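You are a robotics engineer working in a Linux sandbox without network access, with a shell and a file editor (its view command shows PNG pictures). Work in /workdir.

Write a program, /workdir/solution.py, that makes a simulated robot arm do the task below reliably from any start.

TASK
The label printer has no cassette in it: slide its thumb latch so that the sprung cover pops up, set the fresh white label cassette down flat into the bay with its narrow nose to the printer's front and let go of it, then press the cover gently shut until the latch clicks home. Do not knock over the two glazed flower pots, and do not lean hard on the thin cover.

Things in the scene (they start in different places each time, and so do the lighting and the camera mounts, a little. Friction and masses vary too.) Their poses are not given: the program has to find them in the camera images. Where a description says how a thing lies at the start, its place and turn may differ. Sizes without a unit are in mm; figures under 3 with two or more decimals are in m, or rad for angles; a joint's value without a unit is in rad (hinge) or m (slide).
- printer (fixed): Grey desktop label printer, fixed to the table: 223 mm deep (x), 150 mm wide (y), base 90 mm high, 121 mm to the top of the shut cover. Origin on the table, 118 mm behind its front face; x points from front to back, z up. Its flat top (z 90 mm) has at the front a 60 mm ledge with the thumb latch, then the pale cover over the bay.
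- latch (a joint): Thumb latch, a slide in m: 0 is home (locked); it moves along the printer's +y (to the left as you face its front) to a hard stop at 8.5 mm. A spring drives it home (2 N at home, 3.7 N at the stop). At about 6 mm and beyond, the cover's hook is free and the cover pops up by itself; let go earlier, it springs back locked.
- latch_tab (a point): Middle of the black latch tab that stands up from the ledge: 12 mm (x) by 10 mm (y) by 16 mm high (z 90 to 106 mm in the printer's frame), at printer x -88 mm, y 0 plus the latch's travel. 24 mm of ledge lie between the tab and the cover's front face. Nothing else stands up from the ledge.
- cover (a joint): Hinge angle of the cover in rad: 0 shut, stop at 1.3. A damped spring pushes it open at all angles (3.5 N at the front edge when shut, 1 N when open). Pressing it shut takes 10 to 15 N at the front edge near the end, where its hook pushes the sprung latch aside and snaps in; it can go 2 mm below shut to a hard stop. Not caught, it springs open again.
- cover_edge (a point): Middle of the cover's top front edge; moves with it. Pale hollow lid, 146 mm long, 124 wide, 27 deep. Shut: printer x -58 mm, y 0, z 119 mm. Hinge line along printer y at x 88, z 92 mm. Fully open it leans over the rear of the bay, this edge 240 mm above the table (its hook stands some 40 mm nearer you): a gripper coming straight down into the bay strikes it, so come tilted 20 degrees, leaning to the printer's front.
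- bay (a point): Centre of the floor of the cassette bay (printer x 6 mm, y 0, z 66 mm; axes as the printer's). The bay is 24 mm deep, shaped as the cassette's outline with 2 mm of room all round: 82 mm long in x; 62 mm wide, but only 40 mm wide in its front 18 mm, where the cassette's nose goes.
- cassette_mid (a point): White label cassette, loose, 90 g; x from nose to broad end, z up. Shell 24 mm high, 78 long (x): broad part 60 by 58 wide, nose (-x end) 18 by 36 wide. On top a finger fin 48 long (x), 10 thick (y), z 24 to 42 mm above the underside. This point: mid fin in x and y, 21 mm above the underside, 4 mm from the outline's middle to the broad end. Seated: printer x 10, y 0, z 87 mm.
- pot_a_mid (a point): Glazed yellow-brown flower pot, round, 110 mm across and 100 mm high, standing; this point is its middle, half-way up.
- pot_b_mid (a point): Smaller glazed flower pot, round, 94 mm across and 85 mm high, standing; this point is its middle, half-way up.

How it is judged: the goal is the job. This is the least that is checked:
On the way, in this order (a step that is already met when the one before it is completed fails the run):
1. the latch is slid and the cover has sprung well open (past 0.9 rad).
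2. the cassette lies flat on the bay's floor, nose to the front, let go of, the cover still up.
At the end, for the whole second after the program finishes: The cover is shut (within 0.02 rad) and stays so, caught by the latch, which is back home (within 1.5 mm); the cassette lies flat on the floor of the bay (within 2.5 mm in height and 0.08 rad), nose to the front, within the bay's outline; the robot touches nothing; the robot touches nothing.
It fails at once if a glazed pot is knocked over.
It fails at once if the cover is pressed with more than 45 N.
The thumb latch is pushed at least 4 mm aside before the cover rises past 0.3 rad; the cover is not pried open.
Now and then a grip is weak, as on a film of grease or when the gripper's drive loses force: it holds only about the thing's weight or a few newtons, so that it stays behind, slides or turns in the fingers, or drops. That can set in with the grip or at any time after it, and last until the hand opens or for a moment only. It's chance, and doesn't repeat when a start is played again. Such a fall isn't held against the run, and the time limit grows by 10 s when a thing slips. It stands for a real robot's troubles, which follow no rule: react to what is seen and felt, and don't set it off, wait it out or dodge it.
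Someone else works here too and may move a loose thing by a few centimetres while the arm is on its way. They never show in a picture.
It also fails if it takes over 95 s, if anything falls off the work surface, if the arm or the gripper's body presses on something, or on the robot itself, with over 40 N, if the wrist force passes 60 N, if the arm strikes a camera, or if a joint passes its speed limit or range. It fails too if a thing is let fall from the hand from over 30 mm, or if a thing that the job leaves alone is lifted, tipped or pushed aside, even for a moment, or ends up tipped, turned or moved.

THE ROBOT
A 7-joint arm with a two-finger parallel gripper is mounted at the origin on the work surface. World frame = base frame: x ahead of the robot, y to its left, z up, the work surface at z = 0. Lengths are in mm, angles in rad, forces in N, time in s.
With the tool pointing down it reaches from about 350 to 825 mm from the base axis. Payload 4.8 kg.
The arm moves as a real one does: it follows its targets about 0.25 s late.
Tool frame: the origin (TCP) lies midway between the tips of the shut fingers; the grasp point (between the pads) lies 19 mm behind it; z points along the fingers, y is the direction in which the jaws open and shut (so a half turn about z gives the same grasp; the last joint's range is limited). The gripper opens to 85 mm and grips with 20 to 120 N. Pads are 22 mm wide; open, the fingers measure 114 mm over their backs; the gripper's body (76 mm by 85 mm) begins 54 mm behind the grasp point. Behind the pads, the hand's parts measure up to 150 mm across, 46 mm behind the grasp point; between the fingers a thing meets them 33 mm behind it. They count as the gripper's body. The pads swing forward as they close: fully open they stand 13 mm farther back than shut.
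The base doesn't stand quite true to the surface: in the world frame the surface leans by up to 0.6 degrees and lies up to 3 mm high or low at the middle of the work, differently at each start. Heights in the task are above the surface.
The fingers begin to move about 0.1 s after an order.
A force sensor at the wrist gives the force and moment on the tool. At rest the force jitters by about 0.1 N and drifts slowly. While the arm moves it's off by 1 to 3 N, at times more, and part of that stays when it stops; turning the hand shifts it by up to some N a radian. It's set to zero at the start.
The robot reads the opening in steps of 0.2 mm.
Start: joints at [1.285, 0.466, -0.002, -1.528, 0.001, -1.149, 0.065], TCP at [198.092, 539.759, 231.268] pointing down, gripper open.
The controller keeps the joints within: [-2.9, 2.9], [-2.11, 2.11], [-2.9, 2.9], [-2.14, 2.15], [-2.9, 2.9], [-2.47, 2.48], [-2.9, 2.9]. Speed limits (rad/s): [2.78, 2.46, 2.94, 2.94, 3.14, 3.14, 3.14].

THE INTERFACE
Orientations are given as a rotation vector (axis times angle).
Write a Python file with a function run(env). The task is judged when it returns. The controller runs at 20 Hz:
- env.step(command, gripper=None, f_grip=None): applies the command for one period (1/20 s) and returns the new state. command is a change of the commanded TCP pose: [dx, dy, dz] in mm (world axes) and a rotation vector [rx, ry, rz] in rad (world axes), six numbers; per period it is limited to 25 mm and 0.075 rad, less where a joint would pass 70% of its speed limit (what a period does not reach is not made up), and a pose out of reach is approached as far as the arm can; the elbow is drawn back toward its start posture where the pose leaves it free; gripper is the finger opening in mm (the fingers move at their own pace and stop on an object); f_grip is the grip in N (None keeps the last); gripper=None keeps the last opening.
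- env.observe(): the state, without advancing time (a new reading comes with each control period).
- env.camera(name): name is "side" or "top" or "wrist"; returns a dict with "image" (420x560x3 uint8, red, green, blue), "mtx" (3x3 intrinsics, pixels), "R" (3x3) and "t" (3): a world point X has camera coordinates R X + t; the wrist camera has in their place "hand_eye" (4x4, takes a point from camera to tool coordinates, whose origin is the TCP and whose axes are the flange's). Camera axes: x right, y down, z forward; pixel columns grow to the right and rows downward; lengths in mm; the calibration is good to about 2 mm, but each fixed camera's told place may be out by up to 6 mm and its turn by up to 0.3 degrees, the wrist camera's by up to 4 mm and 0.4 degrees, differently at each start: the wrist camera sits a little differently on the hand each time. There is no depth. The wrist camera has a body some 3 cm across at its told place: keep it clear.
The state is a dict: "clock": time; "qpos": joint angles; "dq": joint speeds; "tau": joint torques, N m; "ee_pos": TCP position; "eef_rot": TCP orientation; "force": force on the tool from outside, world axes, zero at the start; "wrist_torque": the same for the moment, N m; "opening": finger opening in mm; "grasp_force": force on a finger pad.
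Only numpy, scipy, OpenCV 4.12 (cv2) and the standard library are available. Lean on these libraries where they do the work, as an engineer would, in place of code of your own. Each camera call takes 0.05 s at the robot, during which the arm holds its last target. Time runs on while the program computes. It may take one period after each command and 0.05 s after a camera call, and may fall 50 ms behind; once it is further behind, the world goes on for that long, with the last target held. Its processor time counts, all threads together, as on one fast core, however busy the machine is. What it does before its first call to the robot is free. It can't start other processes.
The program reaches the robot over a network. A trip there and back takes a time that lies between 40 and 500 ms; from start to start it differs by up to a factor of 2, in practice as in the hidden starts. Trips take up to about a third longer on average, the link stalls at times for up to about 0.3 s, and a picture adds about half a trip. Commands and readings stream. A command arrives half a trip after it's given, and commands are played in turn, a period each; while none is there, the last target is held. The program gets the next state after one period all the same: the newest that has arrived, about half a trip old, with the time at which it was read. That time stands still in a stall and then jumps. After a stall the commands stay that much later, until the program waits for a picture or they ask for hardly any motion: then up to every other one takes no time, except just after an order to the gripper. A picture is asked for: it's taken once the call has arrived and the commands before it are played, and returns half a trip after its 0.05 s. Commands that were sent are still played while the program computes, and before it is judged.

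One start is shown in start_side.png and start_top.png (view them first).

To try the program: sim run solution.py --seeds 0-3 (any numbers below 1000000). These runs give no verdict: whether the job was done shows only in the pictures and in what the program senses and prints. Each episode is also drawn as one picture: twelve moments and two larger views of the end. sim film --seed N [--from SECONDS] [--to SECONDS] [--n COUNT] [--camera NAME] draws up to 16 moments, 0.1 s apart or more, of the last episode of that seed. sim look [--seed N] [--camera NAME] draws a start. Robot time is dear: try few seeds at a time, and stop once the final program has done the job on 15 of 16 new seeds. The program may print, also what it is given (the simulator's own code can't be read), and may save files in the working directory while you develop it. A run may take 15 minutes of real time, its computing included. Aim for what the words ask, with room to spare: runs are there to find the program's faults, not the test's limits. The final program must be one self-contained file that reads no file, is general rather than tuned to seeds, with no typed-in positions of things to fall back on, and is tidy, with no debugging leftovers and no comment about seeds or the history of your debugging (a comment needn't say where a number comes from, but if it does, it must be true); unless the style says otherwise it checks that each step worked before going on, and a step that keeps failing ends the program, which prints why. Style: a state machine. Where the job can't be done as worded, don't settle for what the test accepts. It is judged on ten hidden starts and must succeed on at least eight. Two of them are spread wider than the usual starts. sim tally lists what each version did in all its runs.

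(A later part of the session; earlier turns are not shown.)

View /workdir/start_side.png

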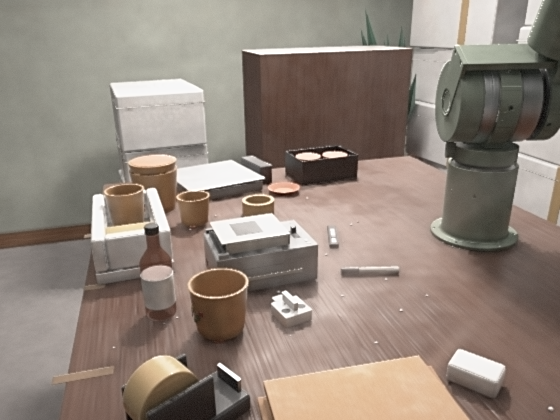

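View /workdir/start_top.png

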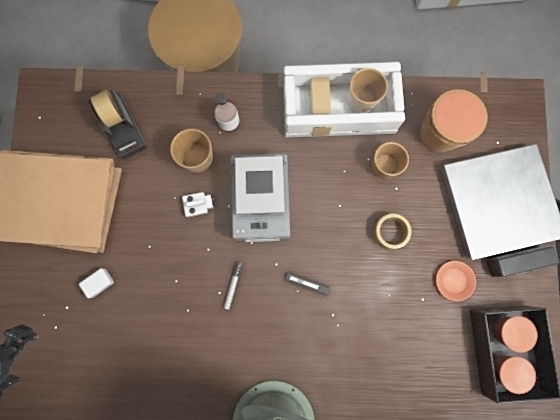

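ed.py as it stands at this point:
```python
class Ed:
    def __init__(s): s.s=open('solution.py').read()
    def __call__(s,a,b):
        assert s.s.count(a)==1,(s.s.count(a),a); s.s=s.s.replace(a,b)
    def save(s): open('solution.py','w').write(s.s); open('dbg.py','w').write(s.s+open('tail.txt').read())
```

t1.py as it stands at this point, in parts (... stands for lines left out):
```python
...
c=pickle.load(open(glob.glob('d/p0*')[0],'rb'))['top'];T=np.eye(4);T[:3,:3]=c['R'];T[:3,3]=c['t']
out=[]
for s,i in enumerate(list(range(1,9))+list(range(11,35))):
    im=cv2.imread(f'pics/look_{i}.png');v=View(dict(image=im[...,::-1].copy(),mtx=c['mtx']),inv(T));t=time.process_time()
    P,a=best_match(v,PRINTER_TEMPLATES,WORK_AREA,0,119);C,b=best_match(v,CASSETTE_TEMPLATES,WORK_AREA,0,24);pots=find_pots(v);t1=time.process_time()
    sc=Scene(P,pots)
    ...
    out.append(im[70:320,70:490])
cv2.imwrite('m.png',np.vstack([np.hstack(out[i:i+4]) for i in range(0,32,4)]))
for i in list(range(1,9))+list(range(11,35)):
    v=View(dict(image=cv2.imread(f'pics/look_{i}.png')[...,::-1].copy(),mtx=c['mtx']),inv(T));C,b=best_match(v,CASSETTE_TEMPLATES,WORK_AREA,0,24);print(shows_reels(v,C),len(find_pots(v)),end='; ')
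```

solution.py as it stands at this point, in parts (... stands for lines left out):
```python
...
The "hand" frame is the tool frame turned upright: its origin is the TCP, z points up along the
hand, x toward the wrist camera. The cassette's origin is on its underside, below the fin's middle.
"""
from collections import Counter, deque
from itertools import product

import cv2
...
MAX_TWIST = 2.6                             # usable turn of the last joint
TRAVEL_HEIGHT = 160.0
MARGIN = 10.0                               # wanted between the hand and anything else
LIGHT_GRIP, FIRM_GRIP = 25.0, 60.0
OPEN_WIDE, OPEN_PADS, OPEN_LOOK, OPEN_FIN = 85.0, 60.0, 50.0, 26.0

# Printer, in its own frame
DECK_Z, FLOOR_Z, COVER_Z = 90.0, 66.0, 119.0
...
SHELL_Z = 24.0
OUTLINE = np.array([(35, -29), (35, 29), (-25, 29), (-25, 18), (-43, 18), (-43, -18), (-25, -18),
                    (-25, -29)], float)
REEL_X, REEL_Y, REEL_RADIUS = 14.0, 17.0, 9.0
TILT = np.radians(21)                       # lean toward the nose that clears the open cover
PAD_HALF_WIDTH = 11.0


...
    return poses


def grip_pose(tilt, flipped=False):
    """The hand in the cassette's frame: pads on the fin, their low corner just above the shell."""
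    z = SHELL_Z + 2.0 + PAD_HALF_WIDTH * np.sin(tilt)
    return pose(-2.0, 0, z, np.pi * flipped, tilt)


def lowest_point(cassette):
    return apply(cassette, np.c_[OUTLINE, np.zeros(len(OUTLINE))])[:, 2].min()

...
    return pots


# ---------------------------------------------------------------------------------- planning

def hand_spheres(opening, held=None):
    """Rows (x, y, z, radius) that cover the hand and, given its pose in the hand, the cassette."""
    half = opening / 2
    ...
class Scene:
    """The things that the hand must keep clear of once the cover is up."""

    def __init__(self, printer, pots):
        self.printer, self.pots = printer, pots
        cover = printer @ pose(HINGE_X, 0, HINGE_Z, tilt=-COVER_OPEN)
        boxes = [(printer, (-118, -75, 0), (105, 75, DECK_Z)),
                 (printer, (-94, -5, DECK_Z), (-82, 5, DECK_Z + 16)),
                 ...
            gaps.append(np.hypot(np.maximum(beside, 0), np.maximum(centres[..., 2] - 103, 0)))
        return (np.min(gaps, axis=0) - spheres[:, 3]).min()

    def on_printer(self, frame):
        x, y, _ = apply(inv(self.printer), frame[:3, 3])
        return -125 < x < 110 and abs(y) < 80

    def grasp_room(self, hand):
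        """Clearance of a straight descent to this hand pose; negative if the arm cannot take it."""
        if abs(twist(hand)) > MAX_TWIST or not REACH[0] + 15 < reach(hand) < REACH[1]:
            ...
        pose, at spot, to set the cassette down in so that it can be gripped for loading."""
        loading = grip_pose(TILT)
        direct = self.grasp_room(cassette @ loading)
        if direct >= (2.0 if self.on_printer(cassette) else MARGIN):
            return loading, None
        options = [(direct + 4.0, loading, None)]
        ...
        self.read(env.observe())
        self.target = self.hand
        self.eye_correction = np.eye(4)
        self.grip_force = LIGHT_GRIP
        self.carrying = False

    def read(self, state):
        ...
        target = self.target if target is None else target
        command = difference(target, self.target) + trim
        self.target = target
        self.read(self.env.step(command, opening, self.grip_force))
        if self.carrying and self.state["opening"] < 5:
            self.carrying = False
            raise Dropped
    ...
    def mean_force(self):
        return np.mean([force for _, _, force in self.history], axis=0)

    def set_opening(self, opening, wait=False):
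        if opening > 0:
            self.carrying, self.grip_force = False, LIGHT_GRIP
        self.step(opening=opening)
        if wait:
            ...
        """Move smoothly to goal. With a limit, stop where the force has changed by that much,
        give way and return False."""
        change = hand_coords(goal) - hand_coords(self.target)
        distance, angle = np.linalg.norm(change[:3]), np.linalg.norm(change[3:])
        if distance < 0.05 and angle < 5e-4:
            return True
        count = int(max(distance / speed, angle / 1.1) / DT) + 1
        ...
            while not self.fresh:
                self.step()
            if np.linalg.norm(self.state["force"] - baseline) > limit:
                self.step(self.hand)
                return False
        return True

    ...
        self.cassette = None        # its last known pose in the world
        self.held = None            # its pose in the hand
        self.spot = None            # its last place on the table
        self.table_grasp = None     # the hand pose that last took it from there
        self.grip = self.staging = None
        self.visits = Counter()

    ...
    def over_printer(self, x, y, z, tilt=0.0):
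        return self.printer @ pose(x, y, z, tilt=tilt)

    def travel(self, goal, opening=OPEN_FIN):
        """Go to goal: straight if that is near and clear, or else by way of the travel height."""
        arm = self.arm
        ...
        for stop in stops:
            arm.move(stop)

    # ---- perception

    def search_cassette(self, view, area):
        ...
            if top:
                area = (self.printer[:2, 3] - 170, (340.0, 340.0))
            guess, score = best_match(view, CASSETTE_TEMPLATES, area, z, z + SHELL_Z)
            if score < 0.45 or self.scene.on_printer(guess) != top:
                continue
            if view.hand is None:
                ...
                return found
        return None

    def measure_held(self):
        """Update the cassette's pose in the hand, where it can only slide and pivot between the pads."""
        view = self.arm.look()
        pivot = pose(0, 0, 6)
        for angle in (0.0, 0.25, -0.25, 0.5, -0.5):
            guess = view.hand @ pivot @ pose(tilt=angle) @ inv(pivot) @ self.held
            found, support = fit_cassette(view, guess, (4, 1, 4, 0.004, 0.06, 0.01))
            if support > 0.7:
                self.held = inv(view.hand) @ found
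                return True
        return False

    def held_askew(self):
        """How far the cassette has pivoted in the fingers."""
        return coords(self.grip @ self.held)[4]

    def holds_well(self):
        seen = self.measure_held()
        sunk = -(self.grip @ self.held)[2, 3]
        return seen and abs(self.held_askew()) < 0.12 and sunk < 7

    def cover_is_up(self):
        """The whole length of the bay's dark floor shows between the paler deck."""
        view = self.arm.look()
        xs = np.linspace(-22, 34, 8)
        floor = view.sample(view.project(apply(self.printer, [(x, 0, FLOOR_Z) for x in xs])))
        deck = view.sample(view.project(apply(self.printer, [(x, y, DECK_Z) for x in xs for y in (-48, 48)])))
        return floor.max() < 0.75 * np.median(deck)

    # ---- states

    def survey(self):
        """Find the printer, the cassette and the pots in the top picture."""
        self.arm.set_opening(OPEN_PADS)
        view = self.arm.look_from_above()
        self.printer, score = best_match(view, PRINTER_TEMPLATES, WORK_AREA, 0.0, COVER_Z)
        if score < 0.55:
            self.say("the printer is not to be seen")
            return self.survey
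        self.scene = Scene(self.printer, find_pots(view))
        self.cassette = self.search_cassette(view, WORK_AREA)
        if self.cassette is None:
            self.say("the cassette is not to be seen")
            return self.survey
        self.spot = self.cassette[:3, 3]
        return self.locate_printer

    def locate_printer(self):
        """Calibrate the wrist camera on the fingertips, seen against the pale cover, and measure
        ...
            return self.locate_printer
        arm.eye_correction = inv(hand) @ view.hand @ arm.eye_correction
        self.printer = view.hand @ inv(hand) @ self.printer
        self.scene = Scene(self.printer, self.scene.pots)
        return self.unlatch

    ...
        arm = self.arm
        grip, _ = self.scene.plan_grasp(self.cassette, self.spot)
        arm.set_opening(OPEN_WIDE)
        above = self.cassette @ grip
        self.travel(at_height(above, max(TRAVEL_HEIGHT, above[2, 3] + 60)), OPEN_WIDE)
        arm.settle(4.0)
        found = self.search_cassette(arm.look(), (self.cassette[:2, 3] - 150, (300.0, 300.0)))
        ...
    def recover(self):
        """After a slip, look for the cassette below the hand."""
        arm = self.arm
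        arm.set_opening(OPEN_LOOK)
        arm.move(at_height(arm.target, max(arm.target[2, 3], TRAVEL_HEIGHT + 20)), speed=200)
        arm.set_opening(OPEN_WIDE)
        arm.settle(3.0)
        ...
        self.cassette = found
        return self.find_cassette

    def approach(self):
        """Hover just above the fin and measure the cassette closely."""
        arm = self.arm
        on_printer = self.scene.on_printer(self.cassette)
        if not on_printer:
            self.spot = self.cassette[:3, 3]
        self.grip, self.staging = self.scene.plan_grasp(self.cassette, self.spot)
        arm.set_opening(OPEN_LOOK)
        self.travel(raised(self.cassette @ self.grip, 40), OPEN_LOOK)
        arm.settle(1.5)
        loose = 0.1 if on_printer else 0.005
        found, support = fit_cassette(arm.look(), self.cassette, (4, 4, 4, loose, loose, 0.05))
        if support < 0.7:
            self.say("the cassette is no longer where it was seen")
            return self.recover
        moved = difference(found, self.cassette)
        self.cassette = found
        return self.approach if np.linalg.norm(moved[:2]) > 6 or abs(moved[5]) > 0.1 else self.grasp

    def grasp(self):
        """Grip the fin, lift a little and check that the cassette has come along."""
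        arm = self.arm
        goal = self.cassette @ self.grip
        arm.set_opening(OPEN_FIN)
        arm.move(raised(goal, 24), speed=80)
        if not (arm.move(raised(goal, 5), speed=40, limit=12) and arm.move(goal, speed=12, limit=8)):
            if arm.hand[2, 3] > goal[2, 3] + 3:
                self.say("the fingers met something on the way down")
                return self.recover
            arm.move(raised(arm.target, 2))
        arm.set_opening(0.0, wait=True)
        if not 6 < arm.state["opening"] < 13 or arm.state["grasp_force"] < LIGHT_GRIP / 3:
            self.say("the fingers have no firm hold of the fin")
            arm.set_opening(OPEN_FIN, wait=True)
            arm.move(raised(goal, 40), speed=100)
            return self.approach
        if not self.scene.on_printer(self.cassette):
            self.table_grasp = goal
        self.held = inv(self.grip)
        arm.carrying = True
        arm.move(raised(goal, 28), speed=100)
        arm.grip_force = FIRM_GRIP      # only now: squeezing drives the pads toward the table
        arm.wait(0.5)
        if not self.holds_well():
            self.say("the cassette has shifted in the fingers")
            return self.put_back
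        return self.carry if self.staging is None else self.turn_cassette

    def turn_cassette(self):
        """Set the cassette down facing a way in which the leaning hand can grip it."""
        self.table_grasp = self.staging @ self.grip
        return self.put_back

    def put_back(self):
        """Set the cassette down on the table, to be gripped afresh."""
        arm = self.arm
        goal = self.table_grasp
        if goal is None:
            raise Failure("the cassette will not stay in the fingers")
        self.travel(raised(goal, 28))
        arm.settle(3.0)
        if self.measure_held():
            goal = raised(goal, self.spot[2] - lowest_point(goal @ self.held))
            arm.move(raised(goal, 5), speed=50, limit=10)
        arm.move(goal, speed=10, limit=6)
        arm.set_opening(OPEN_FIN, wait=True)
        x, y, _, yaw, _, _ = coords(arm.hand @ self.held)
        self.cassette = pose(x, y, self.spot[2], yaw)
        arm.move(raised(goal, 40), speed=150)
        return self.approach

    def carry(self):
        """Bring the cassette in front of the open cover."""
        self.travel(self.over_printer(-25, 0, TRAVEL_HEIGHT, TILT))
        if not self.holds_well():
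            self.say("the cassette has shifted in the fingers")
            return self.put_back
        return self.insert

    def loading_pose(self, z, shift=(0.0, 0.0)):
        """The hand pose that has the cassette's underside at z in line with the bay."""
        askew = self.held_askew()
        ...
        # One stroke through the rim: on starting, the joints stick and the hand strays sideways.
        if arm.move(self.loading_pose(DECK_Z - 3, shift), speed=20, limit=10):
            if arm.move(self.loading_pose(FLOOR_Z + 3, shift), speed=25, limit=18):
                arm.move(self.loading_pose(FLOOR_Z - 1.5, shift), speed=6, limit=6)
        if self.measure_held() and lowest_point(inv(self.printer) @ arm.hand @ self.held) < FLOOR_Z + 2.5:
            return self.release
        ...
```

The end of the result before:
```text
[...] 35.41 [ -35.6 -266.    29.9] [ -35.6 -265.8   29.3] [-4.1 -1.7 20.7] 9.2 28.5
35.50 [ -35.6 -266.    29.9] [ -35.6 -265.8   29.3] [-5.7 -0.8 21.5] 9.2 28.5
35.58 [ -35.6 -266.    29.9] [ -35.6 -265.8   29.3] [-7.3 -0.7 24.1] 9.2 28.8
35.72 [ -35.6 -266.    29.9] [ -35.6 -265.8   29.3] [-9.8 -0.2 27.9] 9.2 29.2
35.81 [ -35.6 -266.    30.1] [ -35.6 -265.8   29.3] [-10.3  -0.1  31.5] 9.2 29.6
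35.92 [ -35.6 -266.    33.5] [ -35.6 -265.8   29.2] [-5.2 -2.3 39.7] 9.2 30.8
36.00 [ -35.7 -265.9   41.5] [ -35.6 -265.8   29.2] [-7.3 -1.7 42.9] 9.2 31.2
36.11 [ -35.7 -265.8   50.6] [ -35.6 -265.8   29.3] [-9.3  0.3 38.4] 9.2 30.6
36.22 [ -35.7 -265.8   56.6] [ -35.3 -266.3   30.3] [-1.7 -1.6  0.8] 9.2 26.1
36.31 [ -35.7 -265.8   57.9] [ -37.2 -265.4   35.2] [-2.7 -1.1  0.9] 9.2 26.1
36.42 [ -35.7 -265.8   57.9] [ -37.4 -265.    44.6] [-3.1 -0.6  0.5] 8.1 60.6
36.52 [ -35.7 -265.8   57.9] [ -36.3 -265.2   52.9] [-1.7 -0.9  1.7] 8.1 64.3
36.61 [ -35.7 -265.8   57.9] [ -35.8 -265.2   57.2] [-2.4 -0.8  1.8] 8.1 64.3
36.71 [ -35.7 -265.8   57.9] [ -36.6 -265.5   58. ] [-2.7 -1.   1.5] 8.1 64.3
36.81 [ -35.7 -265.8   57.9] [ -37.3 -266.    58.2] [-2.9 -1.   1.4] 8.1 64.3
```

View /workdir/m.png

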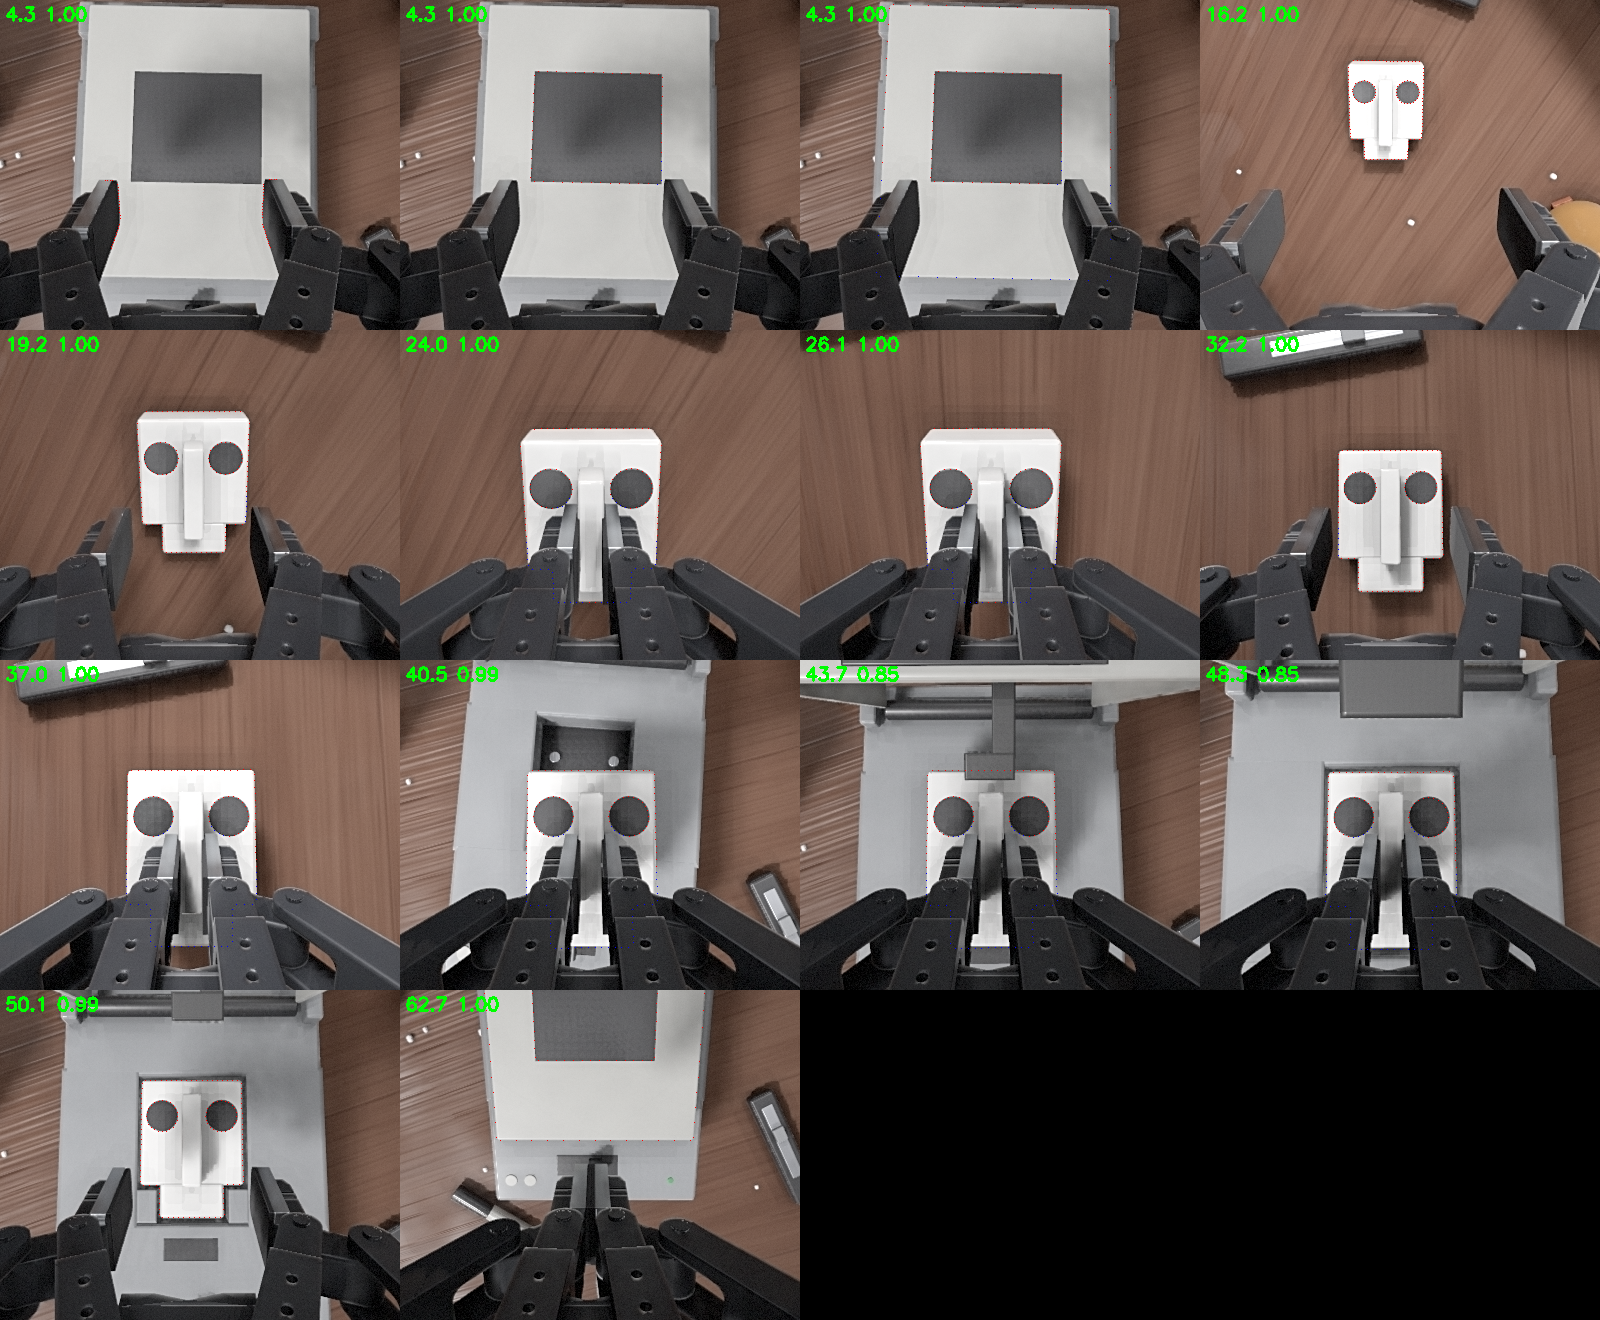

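```bash
cd /workdir; python3 - <<'E'
from ed import Ed
R=Ed()
def between(a,b,new):
    i=R.s.index(a);j=R.s.index(b,i);R.s=R.s[:i]+new+R.s[j:]
R("from collections import Counter, deque\n","from collections import Counter, deque, namedtuple\n")
R("LIGHT_GRIP, FIRM_GRIP = 25.0, 60.0\n","GRIP_FORCE = 22.0\n")
R("OPEN_WIDE, OPEN_PADS, OPEN_LOOK, OPEN_FIN = 85.0, 60.0, 50.0, 26.0\n","OPEN_WIDE, OPEN_PADS = 85.0, 60.0\nPAD_HALF_WIDTH = 11.0\n")
R("open cover\nPAD_HALF_WIDTH = 11.0\n","open cover\n")
R("REEL_X, REEL_Y,","FIN_LENGTH, FIN_THICKNESS = 48.0, 10.0\nSWEEP_RADIUS = 47.0\nREEL_X, REEL_Y,")
R("        self.grip_force = LIGHT_GRIP\n","")
R("opening, self.grip_force))","opening, GRIP_FORCE))")
R("self.carrying, self.grip_force = False, LIGHT_GRIP","self.carrying = False")
between("def grip_pose","def lowest_point",'''class Grip(namedtuple("Grip", "hand width")):
    """The hand's pose in the cassette's frame and the width of the fin between the pads."""

    @property
    def loose(self):
        """Opening that just clears the fin."""
        return self.width + 16

    @property
    def looking(self):
        """Opening through which the camera sees the cassette."""
        return min(self.width + 40, OPEN_WIDE)


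def fin_grip(tilt, quarter_turns=0):
    """Pads on the fin's sides, or on its ends, their low corner just above the shell."""
    z = SHELL_Z + 1.5 + PAD_HALF_WIDTH * np.sin(abs(tilt))
    hand = pose(yaw=quarter_turns * np.pi / 2) @ pose(-2.0, 0, z, tilt=tilt)
    return Grip(hand, FIN_LENGTH if quarter_turns % 2 else FIN_THICKNESS)


LOADING_GRIP = fin_grip(TILT)
# Grips for shifting the cassette, each with a cost; the camera sees it best in the cheap ones.
SHIFTING_GRIPS = [(fin_grip(tilt, turns), cost + extra)
                  for turns, cost in ((0, 0), (2, 2), (1, 6), (3, 6))
                  for tilt, extra in ((0.0, 0), (TILT, 0), (0.55, 2))]


''')
R('''# ---------------------------------------------------------------------------------- planning
''','''def find_free_space(view, cassette):
    """Map over WORK_AREA of the distance to anything but bare table; the cassette counts as gone."""
    plan = view.overhead(cv2.medianBlur(view.image, 5), *WORK_AREA, 0, SEARCH_SCALE).astype(np.float32)
    brightness = plan.sum(axis=2) + 10
    redness, yellowness = (plan[..., 0] - plan[..., 1]) / brightness, (plan[..., 1] - plan[..., 2]) / brightness
    free = ((redness > 0.35 * np.median(redness)) & (yellowness < np.median(yellowness) + 0.03)
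            & (brightness < 1.7 * np.median(brightness))).astype(np.uint8)
    centre = (cassette[:2, 3] - WORK_AREA[0]) / SEARCH_SCALE
    cv2.circle(free, tuple(centre.astype(int).tolist()), int((SWEEP_RADIUS + 10) / SEARCH_SCALE), 1, -1)
    return cv2.distanceTransform(free, cv2.DIST_L2, 5) * SEARCH_SCALE


# ---------------------------------------------------------------------------------- planning
''')
R('''    def __init__(self, printer, pots):
        self.printer, self.pots = printer, pots
''','''    def __init__(self, printer, pots, free_space):
        self.printer, self.pots, self.free_space = printer, pots, free_space
''')
between("    def grasp_room","    def route",'''    def grasp_room(self, cassette, grip):
        """Clearance of a straight descent into this grip; negative if the arm cannot take it."""
        hand = cassette @ grip.hand
        if abs(twist(hand)) > MAX_TWIST or not REACH[0] + 15 < reach(hand) < REACH[1]:
            return -100.0
        heights = np.linspace(hand[2, 3], max(hand[2, 3], TRAVEL_HEIGHT), 6)
        return self.clearance([at_height(hand, z) for z in heights], hand_spheres(grip.loose))

    def stagings(self, spot):
        """(cost, pose) of ways to lay the cassette near spot so that the loading grip fits."""
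        shifts = np.vstack([[0, 0], *(radius * circle(8) for radius in (30, 60, 100))])
        places = spot[:2] + shifts
        cells = ((places - WORK_AREA[0]) / SEARCH_SCALE).T
        free = map_coordinates(self.free_space, cells[::-1], order=0)
        costs = np.maximum(SWEEP_RADIUS + 8 - free, 0) + np.linalg.norm(shifts, axis=1) / 30
        found = []
        for index in np.argsort(costs)[:8]:
            x, y = places[index]
            for turn in np.radians(range(-120, 121, 20)):
                staging = pose(x, y, spot[2], np.arctan2(y, x) + turn)
                room = self.grasp_room(staging, LOADING_GRIP)
                if room > MARGIN:
                    found.append((costs[index] + max(2 * MARGIN - room, 0), staging))
        return found

    def plan_grasp(self, cassette, spot):
        """Return (grip, staging). staging is None if the loading grip fits the cassette as it lies;
        otherwise it is the pose near spot in which to set the cassette down first."""
        direct = self.grasp_room(cassette, LOADING_GRIP)
        if direct >= (2.0 if self.on_printer(cassette) else MARGIN):
            return LOADING_GRIP, None
        stagings = self.stagings(spot)
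        options = []
        for grip, grip_cost in SHIFTING_GRIPS:
            room = self.grasp_room(cassette, grip)
            if room <= 0:
                continue
            first = twist(cassette @ grip.hand)
            for cost, staging in stagings:
                second, third = twist(staging @ grip.hand), twist(staging @ LOADING_GRIP.hand)
                swing = abs(second - first) + abs(third - second) + 0.5 * abs(third)
                options.append((cost + grip_cost + swing + 2 * max(MARGIN - room, 0), grip, staging))
        for _, grip, staging in sorted(options, key=lambda option: option[0]):
            if self.grasp_room(staging, grip) > MARGIN:
                return grip, staging
        if direct > 0:
            return LOADING_GRIP, None
        raise Failure("there is no room to grip the cassette where it lies")

''')
R('''        distance, angle = np.linalg.norm(change[:3]), np.linalg.norm(change[3:])
''','''        distance = np.linalg.norm(change[:3])
        angle = max(np.linalg.norm(change[3:]), 0.9 * abs(twist(goal) - twist(self.target)))
''')
R('''                self.step(self.hand)
                return False''','''                self.step(rigid(-0.7 * change[:3] / distance, [0, 0, 0]) @ self.hand)
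                return False''')
between("    def set_opening","    def move",'''    def set_opening(self, opening):
        self.carrying = self.carrying and opening == 0
        self.step(opening=opening)

    def wait_for(self, condition, timeout=1.5):
        for _ in range(round(timeout / DT)):
            if condition(self.state):
                return True
            self.step()
        return False

    def let_go(self, grip):
        self.set_opening(grip.loose)
        if not self.wait_for(lambda state: state["opening"] > grip.loose - 4):
            raise Failure("the fingers do not open")

''')
between("    def travel","    # ---- perception",'''    def travel(self, goal, opening):
        """Go to goal: straight if that is near and clear, or else by way of the travel height."""
        arm = self.arm
        spheres = hand_spheres(opening, self.held if arm.carrying else None)
        straight = between(arm.target, goal, np.linspace(0, 1, 20))
        near = np.linalg.norm((goal - arm.target)[:2, 3]) < 65
        if near and self.scene.clearance(straight, spheres) > 3:
            stops = [goal]
        else:
            stops = self.scene.route(arm.target, goal, spheres)
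        for stop in stops:
            arm.move(stop)

''')
between("    def measure_held","    def cover_is_up",'''    def measure_held(self):
        """Update the cassette's pose in the hand, where it can only slide and pivot between the pads.

        The reels alone, which no background disturbs, tell whether it has moved at all.
        """
        view = self.arm.look()
        expected = view.hand @ self.held
        found, support = fit_edges(view, REEL_EDGES, expected, (2, 2, 2, 0.001, 0.001, 0.01), (6, 3, 2))
        if support > 0.8 and np.linalg.norm((found - expected)[:3, 3]) < 1.2:
            self.held = inv(view.hand) @ found
            return True
        sigma = (4, 1, 4, 0.004, 0.05, 0.01) if self.grip.width == FIN_THICKNESS else (1, 4, 4, 0.05, 0.01, 0.03)
        pivot, fits = pose(z=6), []
        for angle in (0.0, 0.25, -0.25, 0.5, -0.5):
            guess = view.hand @ pivot @ pose(tilt=angle) @ inv(pivot) @ self.held
            fits.append(fit_cassette(view, guess, sigma))
            if fits[-1][1] > 0.75:
                break
        found, support = max(fits, key=lambda fit: fit[1])
        if support > 0.6:
            self.held = inv(view.hand) @ found
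        return support > 0.6

    def held_askew(self):
        """How far the cassette has pivoted between the pads."""
        return coords(self.held @ self.grip.hand)[4]

    def holds_well(self):
        seen = self.measure_held()
        sunk = inv(self.held)[2, 3] - self.grip.hand[2, 3]
        if seen and abs(self.held_askew()) < 0.15 and sunk < 7:
            return True
        self.say("the cassette has shifted in the fingers")
        return False

''')
R('''        self.scene = Scene(self.printer, find_pots(view))
        self.cassette = self.search_cassette(view, WORK_AREA)
''','''        self.cassette = self.search_cassette(view, WORK_AREA)
''')
R('''        self.spot = self.cassette[:3, 3]
        return self.locate_printer''','''        self.spot = self.cassette[:3, 3]
        self.scene = Scene(self.printer, find_pots(view), find_free_space(view, self.cassette))
        return self.locate_printer''')
R("Scene(self.printer, self.scene.pots)","Scene(self.printer, self.scene.pots, self.scene.free_space)")
between("    def on_printer","    def grasp_room","")
R('''def hand_spheres''','''def on_printer(printer, frame):
    x, y, _ = apply(inv(printer), frame[:3, 3])
    return -125 < x < 110 and abs(y) < 80


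def hand_spheres''')
R("self.on_printer(cassette)","on_printer(self.printer, cassette)")
R("self.scene.on_printer(guess)","on_printer(self.printer, guess)")
R("above = self.cassette @ grip\n","above = self.cassette @ grip.hand\n")
R('''        arm.set_opening(OPEN_LOOK)
        arm.move(at_height''','''        arm.set_opening(self.grip.loose)
        arm.move(at_height''')
between("    def approach","    def loading_pose",'''    def approach(self):
        """Hover just above the fin and measure the cassette closely."""
        arm = self.arm
        on_table = not on_printer(self.printer, self.cassette)
        if on_table:
            self.spot = self.cassette[:3, 3]
        self.grip, self.staging = self.scene.plan_grasp(self.cassette, self.spot)
        arm.set_opening(self.grip.looking)
        self.travel(raised(self.cassette @ self.grip.hand, 40), self.grip.looking)
        arm.settle(1.5)
        loose = 0.005 if on_table else 0.05
        found, support = fit_cassette(arm.look(), self.cassette, (4, 4, 4, loose, loose, 0.05))
        if support < 0.7:
            self.say("the cassette is no longer where it was seen")
            return self.recover
        moved = difference(found, self.cassette)
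        self.cassette = found
        return self.approach if np.linalg.norm(moved[:2]) > 6 or abs(moved[5]) > 0.1 else self.grasp

    def grasp(self):
        """Grip the fin, lift a little and check that the cassette has come along."""
        arm, grip = self.arm, self.grip
        goal = self.cassette @ grip.hand
        arm.set_opening(grip.loose)
        arm.move(raised(goal, 24), speed=80)
        if not (arm.move(raised(goal, 4), speed=30, limit=10) and arm.move(goal, speed=10, limit=8)):
            if arm.hand[2, 3] > goal[2, 3] + 3:
                self.say("the fingers met something on the way down")
                return self.recover
        arm.set_opening(0.0)
        arm.wait(0.1)
        arm.step(raised(arm.target, 2))     # or the closing pads would press the cassette onto the table
        firm = arm.wait_for(lambda state: state["grasp_force"] > GRIP_FORCE / 2)
        arm.wait(0.1)
        if not firm or abs(arm.state["opening"] - grip.width) > 3.5:
            self.say("the fingers have no firm hold of the fin")
            arm.let_go(grip)
            arm.move(raised(goal, 40), speed=100)
            return self.approach
        if not on_printer(self.printer, self.cassette):
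            self.spot = self.cassette[:3, 3]
        if self.staging is not None or not on_printer(self.printer, self.cassette):
            self.resting = self.cassette if self.staging is None else self.staging
        self.held = inv(raised(grip.hand, 0.5))
        arm.carrying = True
        arm.move(raised(goal, 30), speed=100)
        arm.wait(0.3)
        if not self.holds_well():
            self.resting = self.resting if on_printer(self.printer, self.cassette) else self.cassette
            return self.set_down
        return self.carry if self.staging is None else self.set_down

    def set_down(self):
        """Set the cassette down on the table, to be gripped afresh."""
        arm = self.arm
        goal = self.resting @ self.grip.hand
        self.travel(raised(goal, 30), self.grip.width)
        arm.settle(3.0)
        if self.measure_held():
            goal = raised(goal, self.resting[2, 3] - lowest_point(goal @ self.held))
            arm.move(raised(goal, 4), speed=40, limit=8)
        arm.move(goal, speed=6, limit=4)
        arm.let_go(self.grip)
        x, y, _, yaw, _, _ = coords(arm.hand @ self.held)
        self.cassette = pose(x, y, self.resting[2, 3], yaw)
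        arm.move(raised(goal, 40), speed=150)
        return self.approach

    def carry(self):
        """Bring the cassette in front of the open cover."""
        self.travel(self.over_printer(-25, 0, TRAVEL_HEIGHT, TILT), self.grip.width)
        return self.insert if self.holds_well() else self.set_down

''')
R('''        if not self.holds_well():
            self.say("the cassette has shifted in the fingers")
            return self.put_back
''','''        if not self.holds_well():
            return self.set_down
''')
R("arm.move(self.loading_pose(FLOOR_Z - 1.5, shift), speed=6, limit=6)","arm.move(self.loading_pose(FLOOR_Z - 0.7, shift), speed=4, limit=4)")
R("arm.set_opening(OPEN_FIN, wait=True)\n        arm.move(arm.target @","arm.let_go(self.grip)\n        arm.move(arm.target @")
R("arm.set_opening(OPEN_LOOK)\n        arm.settle(3.0)","arm.set_opening(self.grip.looking)\n        arm.settle(3.0)")
R("        self.table_grasp = None     # the hand pose that last took it from there\n","        self.resting = None         # the pose to give it if it must be set down\n")
R("self.grip = self.staging = None","self.grip, self.staging = LOADING_GRIP, None")
R.save()
E
cat > t4.py <<'E'
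import pickle,glob,time
from solution import *
np.set_printoptions(precision=2,suppress=True,linewidth=200)
c=pickle.load(open(glob.glob('d/p0*')[0],'rb'))['top'];T=np.eye(4);T[:3,:3]=c['R'];T[:3,3]=c['t']
out=[];rng=np.random.default_rng(0);cnt=Counter();tm=0
for s,i in enumerate(list(range(1,9))+list(range(11,35))):
    im=cv2.imread(f'pics/look_{i}.png');v=View(dict(image=im[...,::-1].copy(),mtx=c['mtx']),inv(T))
    P,a=best_match(v,PRINTER_TEMPLATES,WORK_AREA,0,119);C,b=best_match(v,CASSETTE_TEMPLATES,WORK_AREA,0,24);pots=find_pots(v);fs=find_free_space(v,C)
    sc=Scene(P,pots,fs);pl=v.overhead(im,*WORK_AREA,0,2.5);pl[fs==0]//=3;pl[fs>55,1]=200;out.append(cv2.rotate(pl,cv2.ROTATE_90_COUNTERCLOCKWISE)[:,::-1])
    for k in range(30):
        a=rng.uniform(0,7);D=C.copy()
        if k: D[:2,3]+=rng.uniform(25,55)*np.array([np.cos(a),np.sin(a)]);D=D@pose(yaw=rng.uniform(-.3,.3))
        o=apply(D,SHELL_EDGES[0]);l=apply(inv(P),o)
        if ((abs(l[:,1])<80)&(l[:,0]>-123)&(l[:,0]<110)).any() or any(np.hypot(o[:,0]-x,o[:,1]-y).min()<r-12 for x,y,r in pots): continue
        try:
            t=time.process_time();g,st=sc.plan_grasp(D,D[:3,3]);tm=max(tm,time.process_time()-t)
            key='direct' if st is None else str(coords(g.hand)[3:5].round(1)+0);
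            if k==0 and st is not None: print(s,key,coords(D)[[0,1,3]],coords(st)[[0,1,3]])
            sc.route(P@pose(-94,-20,205),at_height(D@g.hand,160),hand_spheres(85))
            sc.route(at_height(D@g.hand,160),raised(D@g.hand,40),hand_spheres(g.looking))
            if st is not None:
                sc.route(raised(D@g.hand,30),raised(st@g.hand,30),hand_spheres(g.width,inv(g.hand)));assert sc.plan_grasp(st,st[:3,3])[1] is None
            G=LOADING_GRIP.hand;sc.route(raised((D if st is None else st)@G,30),P@pose(-25,0,160,tilt=TILT),hand_spheres(10,inv(G)))
            cnt[key]+=1
        except Failure as e: cnt[str(e)]+=1;print('  fail',s,coords(D)[[0,1,3]],e,coords(inv(P)@D)[[0,1,3]])
print(cnt,tm)
cv2.imwrite('m.png',np.vstack([np.hstack(out[i:i+4]) for i in range(0,32,4)]))
E
OMP_NUM_THREADS=1 python3 t4.py
```

View /workdir/m.png

```text
0 [0. 0.] [ 425.   -187.5     2.09] [ 425.   -187.5     1.68]
5 [3.1 0. ] [500.   285.    -2.09] [500.   285.    -1.58]
10 [0. 0.] [ 435.   -227.5    -0.52] [ 435.   -227.5    -0.13]
14 [0. 0.] [512.5  395.     1.75] [512.5  395.     0.66]
15 [0. 0.] [505.  140.    1.4] [483.79 161.21   1.37]
16 [0. 0.] [ 455.   -402.5    -2.97] [ 455.   -402.5    -1.42]
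18 [0. 0.] [627.5  202.5   -1.75] [627.5  202.5   -0.04]
24 [3.1 0. ] [ 522.5  -375.      2.09] [ 522.5  -375.      0.77]
28 [0. 0.] [ 500.   -317.5     1.92] [ 500.   -317.5     1.53]
Counter({'direct': 676, '[0. 0.]': 120, '[3.1 0. ]': 57, '[3.1 0.4]': 33, '[-1.6  0.4]': 15, '[0.  0.6]': 10, '[-1.6  0.6]': 4, '[0.  0.4]': 3, '[1.6 0.4]': 3, '[-1.6  0. ]': 2, '[1.6 0. ]': 1, '[3.1 0.6]': 1, '[1.6 0.6]': 1}) 0.037956867000000116
```

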